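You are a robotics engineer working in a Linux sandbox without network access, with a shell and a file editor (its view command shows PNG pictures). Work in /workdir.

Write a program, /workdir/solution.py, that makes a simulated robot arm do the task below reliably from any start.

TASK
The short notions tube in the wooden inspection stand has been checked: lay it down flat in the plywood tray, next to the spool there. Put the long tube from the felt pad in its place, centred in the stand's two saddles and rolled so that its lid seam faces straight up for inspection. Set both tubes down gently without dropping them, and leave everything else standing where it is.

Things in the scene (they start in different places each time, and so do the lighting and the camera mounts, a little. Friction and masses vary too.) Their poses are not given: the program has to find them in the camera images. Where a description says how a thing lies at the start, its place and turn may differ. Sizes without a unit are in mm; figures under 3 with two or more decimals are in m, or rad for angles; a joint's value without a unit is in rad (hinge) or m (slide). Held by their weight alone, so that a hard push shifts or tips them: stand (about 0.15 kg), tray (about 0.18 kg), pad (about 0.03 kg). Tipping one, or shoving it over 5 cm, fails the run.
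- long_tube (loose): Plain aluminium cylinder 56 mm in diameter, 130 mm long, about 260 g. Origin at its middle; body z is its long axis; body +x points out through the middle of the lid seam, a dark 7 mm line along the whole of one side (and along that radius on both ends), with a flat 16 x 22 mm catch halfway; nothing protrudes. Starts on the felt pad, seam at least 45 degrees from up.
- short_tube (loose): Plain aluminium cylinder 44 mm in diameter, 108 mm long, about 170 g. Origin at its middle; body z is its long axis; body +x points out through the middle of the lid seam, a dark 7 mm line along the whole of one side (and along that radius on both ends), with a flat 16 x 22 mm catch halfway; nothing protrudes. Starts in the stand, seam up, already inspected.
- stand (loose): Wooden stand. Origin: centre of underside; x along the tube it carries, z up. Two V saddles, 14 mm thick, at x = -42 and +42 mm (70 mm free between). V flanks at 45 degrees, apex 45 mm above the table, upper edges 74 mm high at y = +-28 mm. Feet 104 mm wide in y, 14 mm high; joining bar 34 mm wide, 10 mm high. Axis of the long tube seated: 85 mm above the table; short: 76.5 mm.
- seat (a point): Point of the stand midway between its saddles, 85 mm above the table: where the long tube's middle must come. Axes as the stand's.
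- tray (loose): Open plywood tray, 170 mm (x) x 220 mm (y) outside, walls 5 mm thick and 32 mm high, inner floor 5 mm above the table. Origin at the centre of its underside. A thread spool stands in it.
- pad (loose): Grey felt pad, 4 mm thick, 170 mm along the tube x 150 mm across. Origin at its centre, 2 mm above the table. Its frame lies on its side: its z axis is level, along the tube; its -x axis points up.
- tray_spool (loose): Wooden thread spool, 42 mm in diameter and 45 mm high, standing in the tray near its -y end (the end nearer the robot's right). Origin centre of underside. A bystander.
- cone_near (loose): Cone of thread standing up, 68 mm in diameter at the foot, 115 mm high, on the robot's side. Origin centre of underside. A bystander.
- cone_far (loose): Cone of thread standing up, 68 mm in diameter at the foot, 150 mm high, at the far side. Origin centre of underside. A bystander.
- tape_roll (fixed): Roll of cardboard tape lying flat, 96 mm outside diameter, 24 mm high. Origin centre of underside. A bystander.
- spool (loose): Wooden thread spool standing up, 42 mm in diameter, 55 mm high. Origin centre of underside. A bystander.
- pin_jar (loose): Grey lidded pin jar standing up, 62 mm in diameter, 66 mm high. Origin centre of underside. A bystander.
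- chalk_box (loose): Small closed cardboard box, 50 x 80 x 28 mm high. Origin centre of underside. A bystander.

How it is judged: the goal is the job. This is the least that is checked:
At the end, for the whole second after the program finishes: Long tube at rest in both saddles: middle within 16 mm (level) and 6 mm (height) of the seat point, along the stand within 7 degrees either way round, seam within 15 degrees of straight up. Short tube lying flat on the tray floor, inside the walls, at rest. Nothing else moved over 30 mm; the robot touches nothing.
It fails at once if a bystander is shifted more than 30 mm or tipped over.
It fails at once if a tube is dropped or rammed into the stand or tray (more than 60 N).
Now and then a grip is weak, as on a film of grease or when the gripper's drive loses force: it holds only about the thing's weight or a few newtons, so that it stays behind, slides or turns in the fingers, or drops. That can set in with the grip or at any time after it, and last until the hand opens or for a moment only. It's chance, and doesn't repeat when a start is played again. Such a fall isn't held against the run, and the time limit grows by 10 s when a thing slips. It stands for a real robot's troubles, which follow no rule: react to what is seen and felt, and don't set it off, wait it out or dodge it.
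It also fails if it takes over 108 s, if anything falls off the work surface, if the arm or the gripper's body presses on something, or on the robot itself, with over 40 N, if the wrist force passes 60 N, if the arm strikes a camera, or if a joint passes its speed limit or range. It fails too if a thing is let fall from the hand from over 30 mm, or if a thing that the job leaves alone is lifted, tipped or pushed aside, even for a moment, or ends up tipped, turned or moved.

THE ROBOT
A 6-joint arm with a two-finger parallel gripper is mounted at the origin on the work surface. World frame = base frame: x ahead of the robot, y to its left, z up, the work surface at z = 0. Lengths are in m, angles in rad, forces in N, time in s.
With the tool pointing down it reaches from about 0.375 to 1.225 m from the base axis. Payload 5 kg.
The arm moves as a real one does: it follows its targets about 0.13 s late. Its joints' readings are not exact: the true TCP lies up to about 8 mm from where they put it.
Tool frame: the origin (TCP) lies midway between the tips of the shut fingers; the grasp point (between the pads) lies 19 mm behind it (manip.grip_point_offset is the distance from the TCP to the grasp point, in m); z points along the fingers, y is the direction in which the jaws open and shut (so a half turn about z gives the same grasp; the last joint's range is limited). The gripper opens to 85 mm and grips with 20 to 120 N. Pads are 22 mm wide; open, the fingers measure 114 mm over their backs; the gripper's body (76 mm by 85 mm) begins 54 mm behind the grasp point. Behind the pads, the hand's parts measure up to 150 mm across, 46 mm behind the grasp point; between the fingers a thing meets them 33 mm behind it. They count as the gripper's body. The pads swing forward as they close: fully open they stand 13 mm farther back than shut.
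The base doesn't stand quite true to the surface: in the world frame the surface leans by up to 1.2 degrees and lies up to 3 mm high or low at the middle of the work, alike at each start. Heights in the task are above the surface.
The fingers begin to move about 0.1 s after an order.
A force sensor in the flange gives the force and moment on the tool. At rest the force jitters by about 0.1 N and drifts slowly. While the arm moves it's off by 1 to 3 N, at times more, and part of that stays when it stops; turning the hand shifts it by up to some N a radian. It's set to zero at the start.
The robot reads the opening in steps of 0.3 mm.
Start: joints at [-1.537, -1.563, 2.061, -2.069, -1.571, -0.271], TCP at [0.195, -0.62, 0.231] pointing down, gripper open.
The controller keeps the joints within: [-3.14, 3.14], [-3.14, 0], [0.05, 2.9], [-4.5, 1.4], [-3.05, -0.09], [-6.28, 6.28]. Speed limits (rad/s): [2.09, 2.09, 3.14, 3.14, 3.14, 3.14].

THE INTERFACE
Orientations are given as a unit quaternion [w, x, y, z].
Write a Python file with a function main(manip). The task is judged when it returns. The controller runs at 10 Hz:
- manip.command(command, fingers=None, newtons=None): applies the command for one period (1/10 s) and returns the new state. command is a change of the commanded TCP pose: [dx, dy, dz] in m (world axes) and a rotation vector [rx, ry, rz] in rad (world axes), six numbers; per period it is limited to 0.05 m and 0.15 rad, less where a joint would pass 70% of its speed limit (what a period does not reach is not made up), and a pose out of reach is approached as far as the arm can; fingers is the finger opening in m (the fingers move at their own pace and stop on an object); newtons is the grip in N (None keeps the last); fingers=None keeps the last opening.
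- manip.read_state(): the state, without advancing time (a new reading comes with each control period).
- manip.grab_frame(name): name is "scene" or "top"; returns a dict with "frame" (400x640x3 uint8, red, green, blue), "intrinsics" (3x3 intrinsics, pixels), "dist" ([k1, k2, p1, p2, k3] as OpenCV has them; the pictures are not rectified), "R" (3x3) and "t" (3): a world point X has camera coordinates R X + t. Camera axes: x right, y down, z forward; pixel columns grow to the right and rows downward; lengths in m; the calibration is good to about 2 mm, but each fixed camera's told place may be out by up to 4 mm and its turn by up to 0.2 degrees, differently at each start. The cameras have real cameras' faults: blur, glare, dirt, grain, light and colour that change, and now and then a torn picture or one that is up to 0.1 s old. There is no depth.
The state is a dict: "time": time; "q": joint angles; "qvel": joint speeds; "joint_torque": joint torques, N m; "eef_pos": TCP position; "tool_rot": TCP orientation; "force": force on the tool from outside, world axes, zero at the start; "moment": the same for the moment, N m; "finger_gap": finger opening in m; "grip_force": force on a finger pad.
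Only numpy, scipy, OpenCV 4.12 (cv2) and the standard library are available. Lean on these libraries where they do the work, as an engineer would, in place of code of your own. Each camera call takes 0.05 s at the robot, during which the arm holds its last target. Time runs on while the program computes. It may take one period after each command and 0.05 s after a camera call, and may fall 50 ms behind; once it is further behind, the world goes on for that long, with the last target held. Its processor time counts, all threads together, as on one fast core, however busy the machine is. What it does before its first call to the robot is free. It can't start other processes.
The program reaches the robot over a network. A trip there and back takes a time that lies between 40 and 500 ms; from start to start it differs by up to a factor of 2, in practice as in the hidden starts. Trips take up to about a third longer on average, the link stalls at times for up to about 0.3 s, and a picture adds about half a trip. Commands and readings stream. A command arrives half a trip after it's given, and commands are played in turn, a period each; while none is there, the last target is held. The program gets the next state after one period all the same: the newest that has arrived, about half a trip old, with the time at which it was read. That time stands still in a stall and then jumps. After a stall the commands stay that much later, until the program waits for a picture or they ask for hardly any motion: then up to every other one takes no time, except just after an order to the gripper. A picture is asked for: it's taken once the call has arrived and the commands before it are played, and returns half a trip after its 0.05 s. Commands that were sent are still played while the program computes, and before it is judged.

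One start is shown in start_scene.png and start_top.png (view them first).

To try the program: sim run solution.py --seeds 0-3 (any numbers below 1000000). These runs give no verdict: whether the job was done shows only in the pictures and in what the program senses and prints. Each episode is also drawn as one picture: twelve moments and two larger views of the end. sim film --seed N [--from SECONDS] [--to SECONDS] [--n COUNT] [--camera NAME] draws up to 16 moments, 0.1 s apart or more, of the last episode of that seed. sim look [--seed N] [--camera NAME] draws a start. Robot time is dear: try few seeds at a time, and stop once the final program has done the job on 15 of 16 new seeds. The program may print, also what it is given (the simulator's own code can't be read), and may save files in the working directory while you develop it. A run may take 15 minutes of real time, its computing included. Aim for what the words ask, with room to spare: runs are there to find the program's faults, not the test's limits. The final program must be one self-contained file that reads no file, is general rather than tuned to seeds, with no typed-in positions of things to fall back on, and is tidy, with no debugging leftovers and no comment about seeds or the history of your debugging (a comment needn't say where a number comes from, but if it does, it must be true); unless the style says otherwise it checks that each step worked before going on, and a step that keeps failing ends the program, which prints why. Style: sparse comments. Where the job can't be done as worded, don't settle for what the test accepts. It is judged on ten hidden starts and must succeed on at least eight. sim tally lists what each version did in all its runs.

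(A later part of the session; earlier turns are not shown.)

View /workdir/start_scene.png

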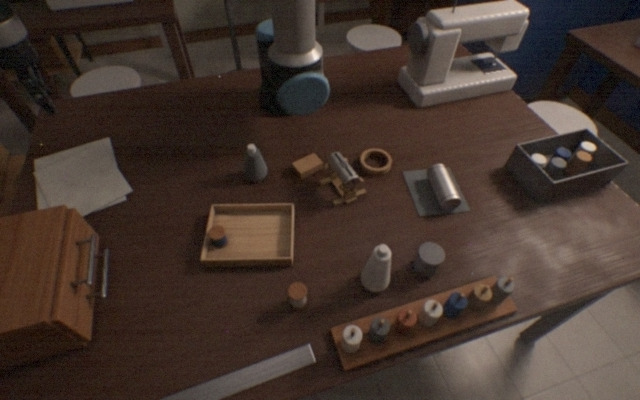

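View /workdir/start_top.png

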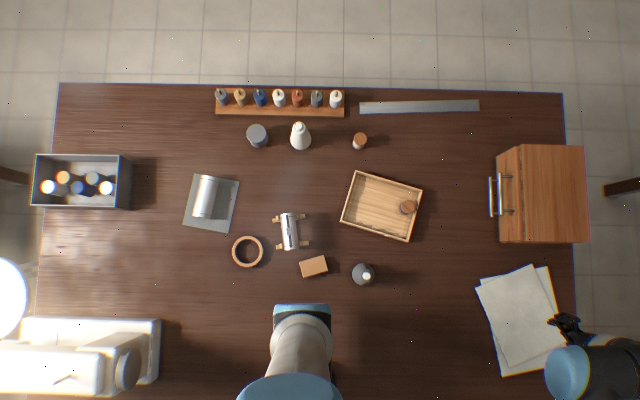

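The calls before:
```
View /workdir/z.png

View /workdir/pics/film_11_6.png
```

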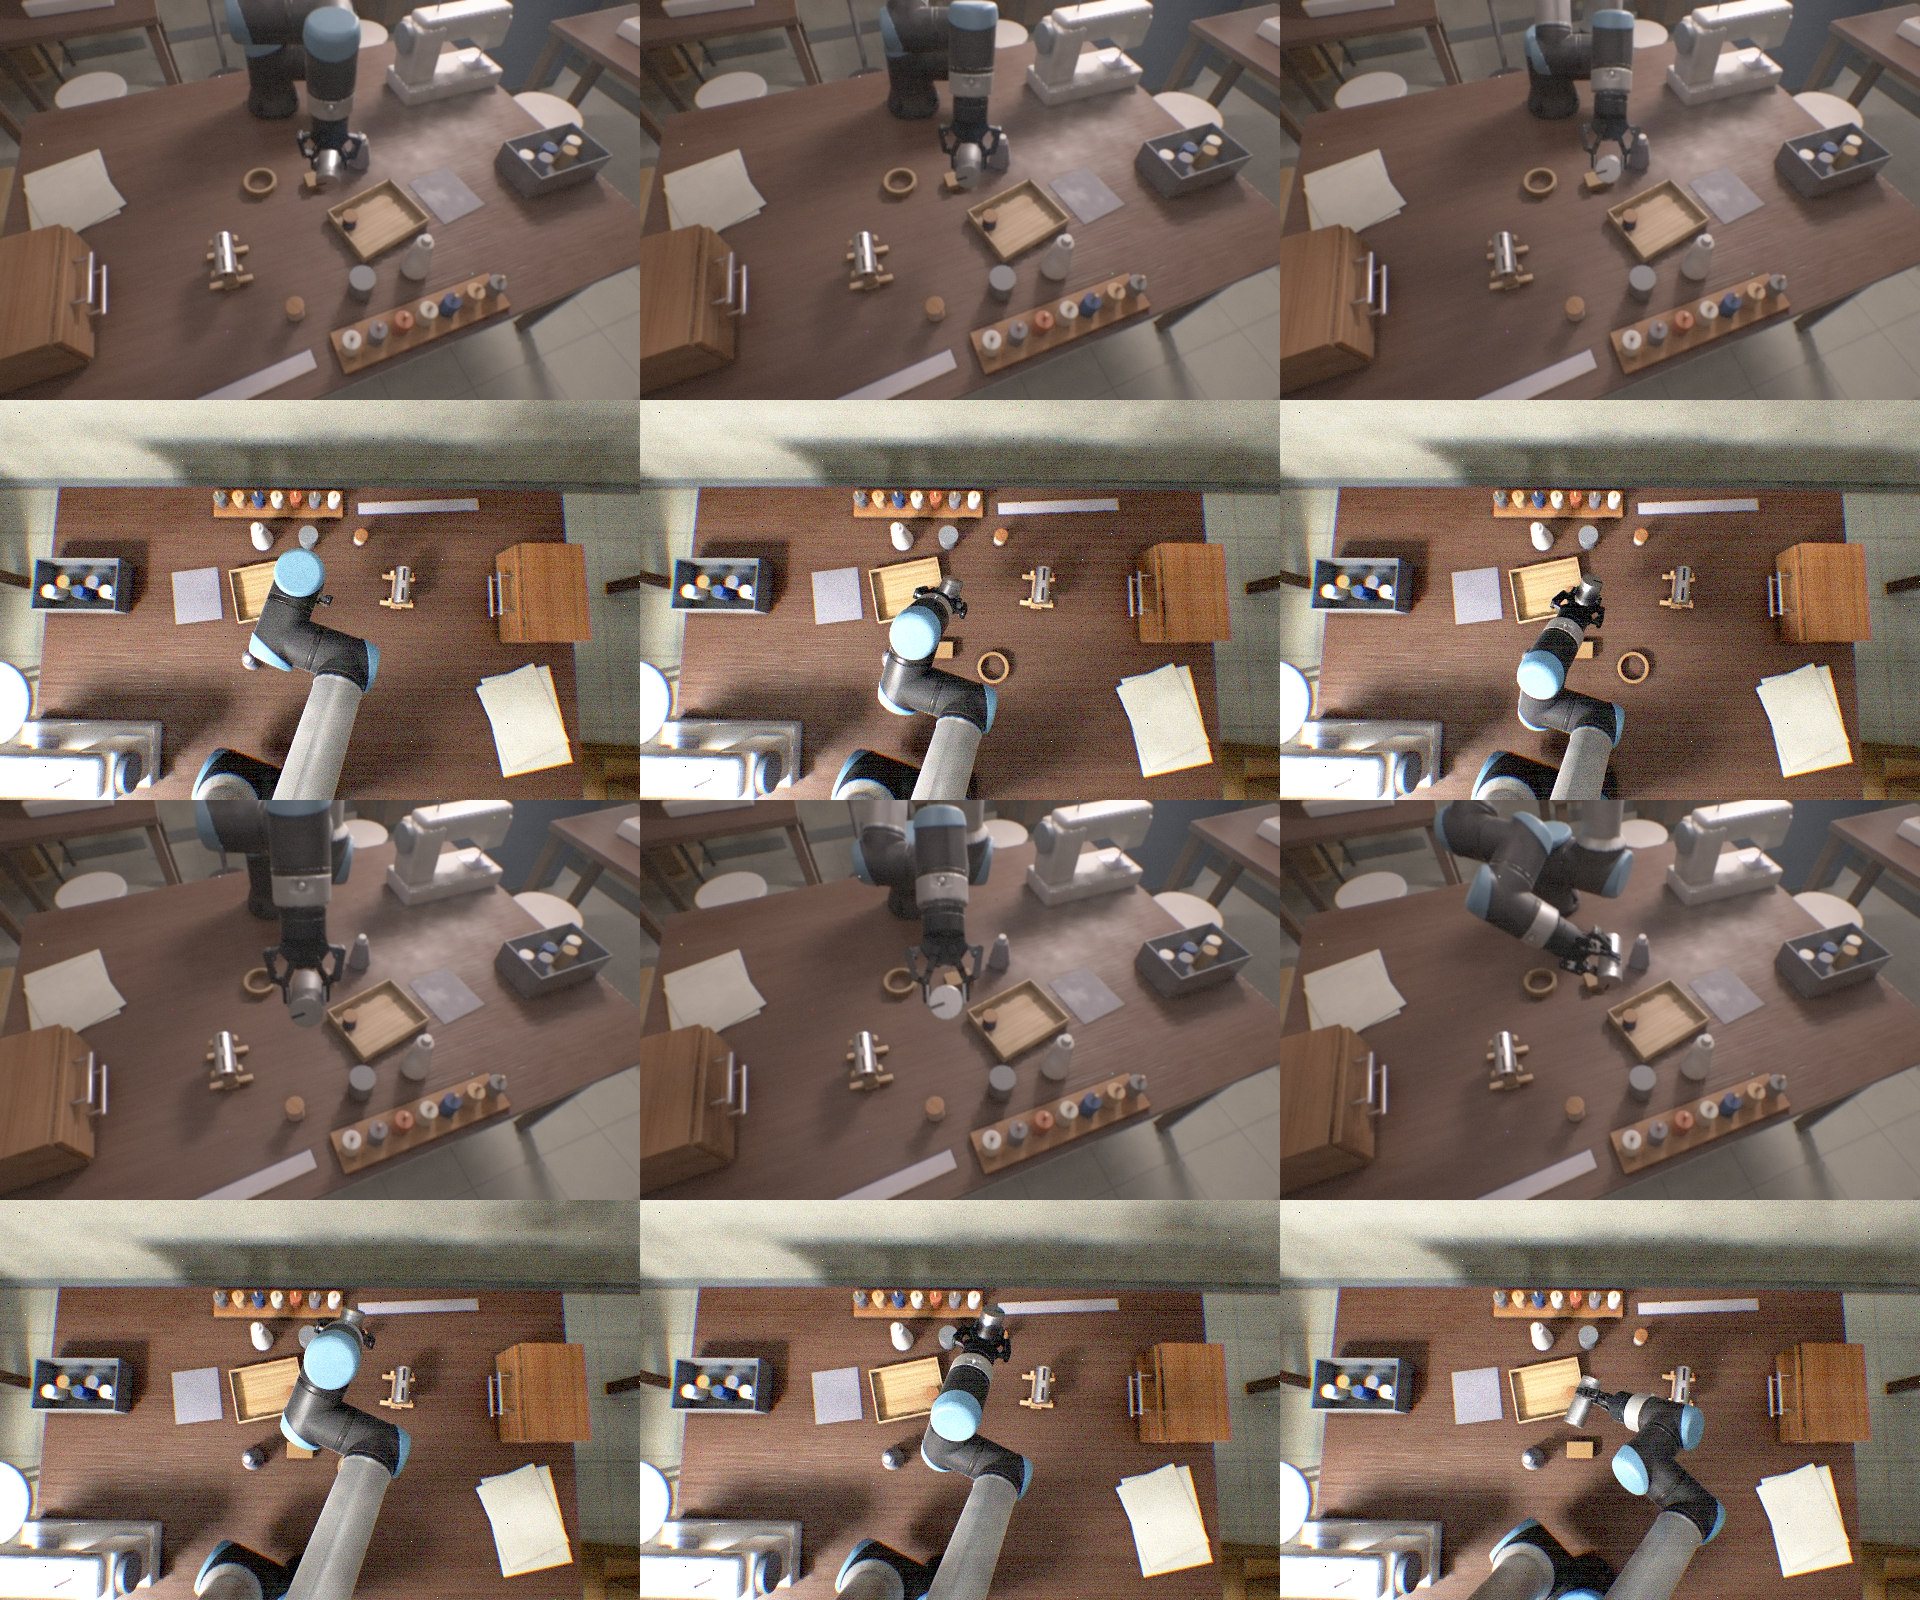

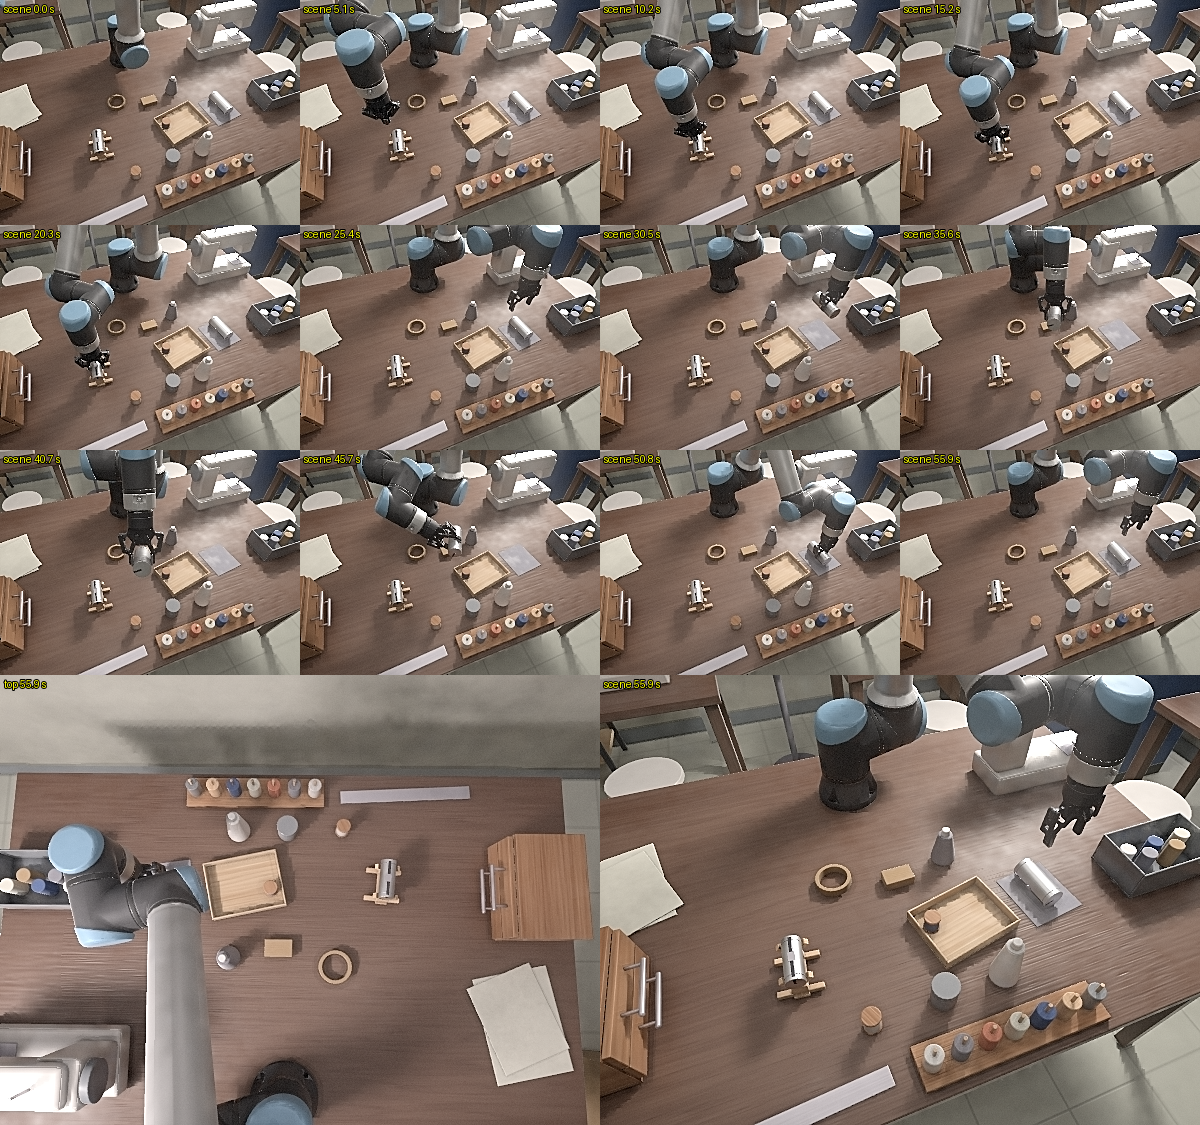

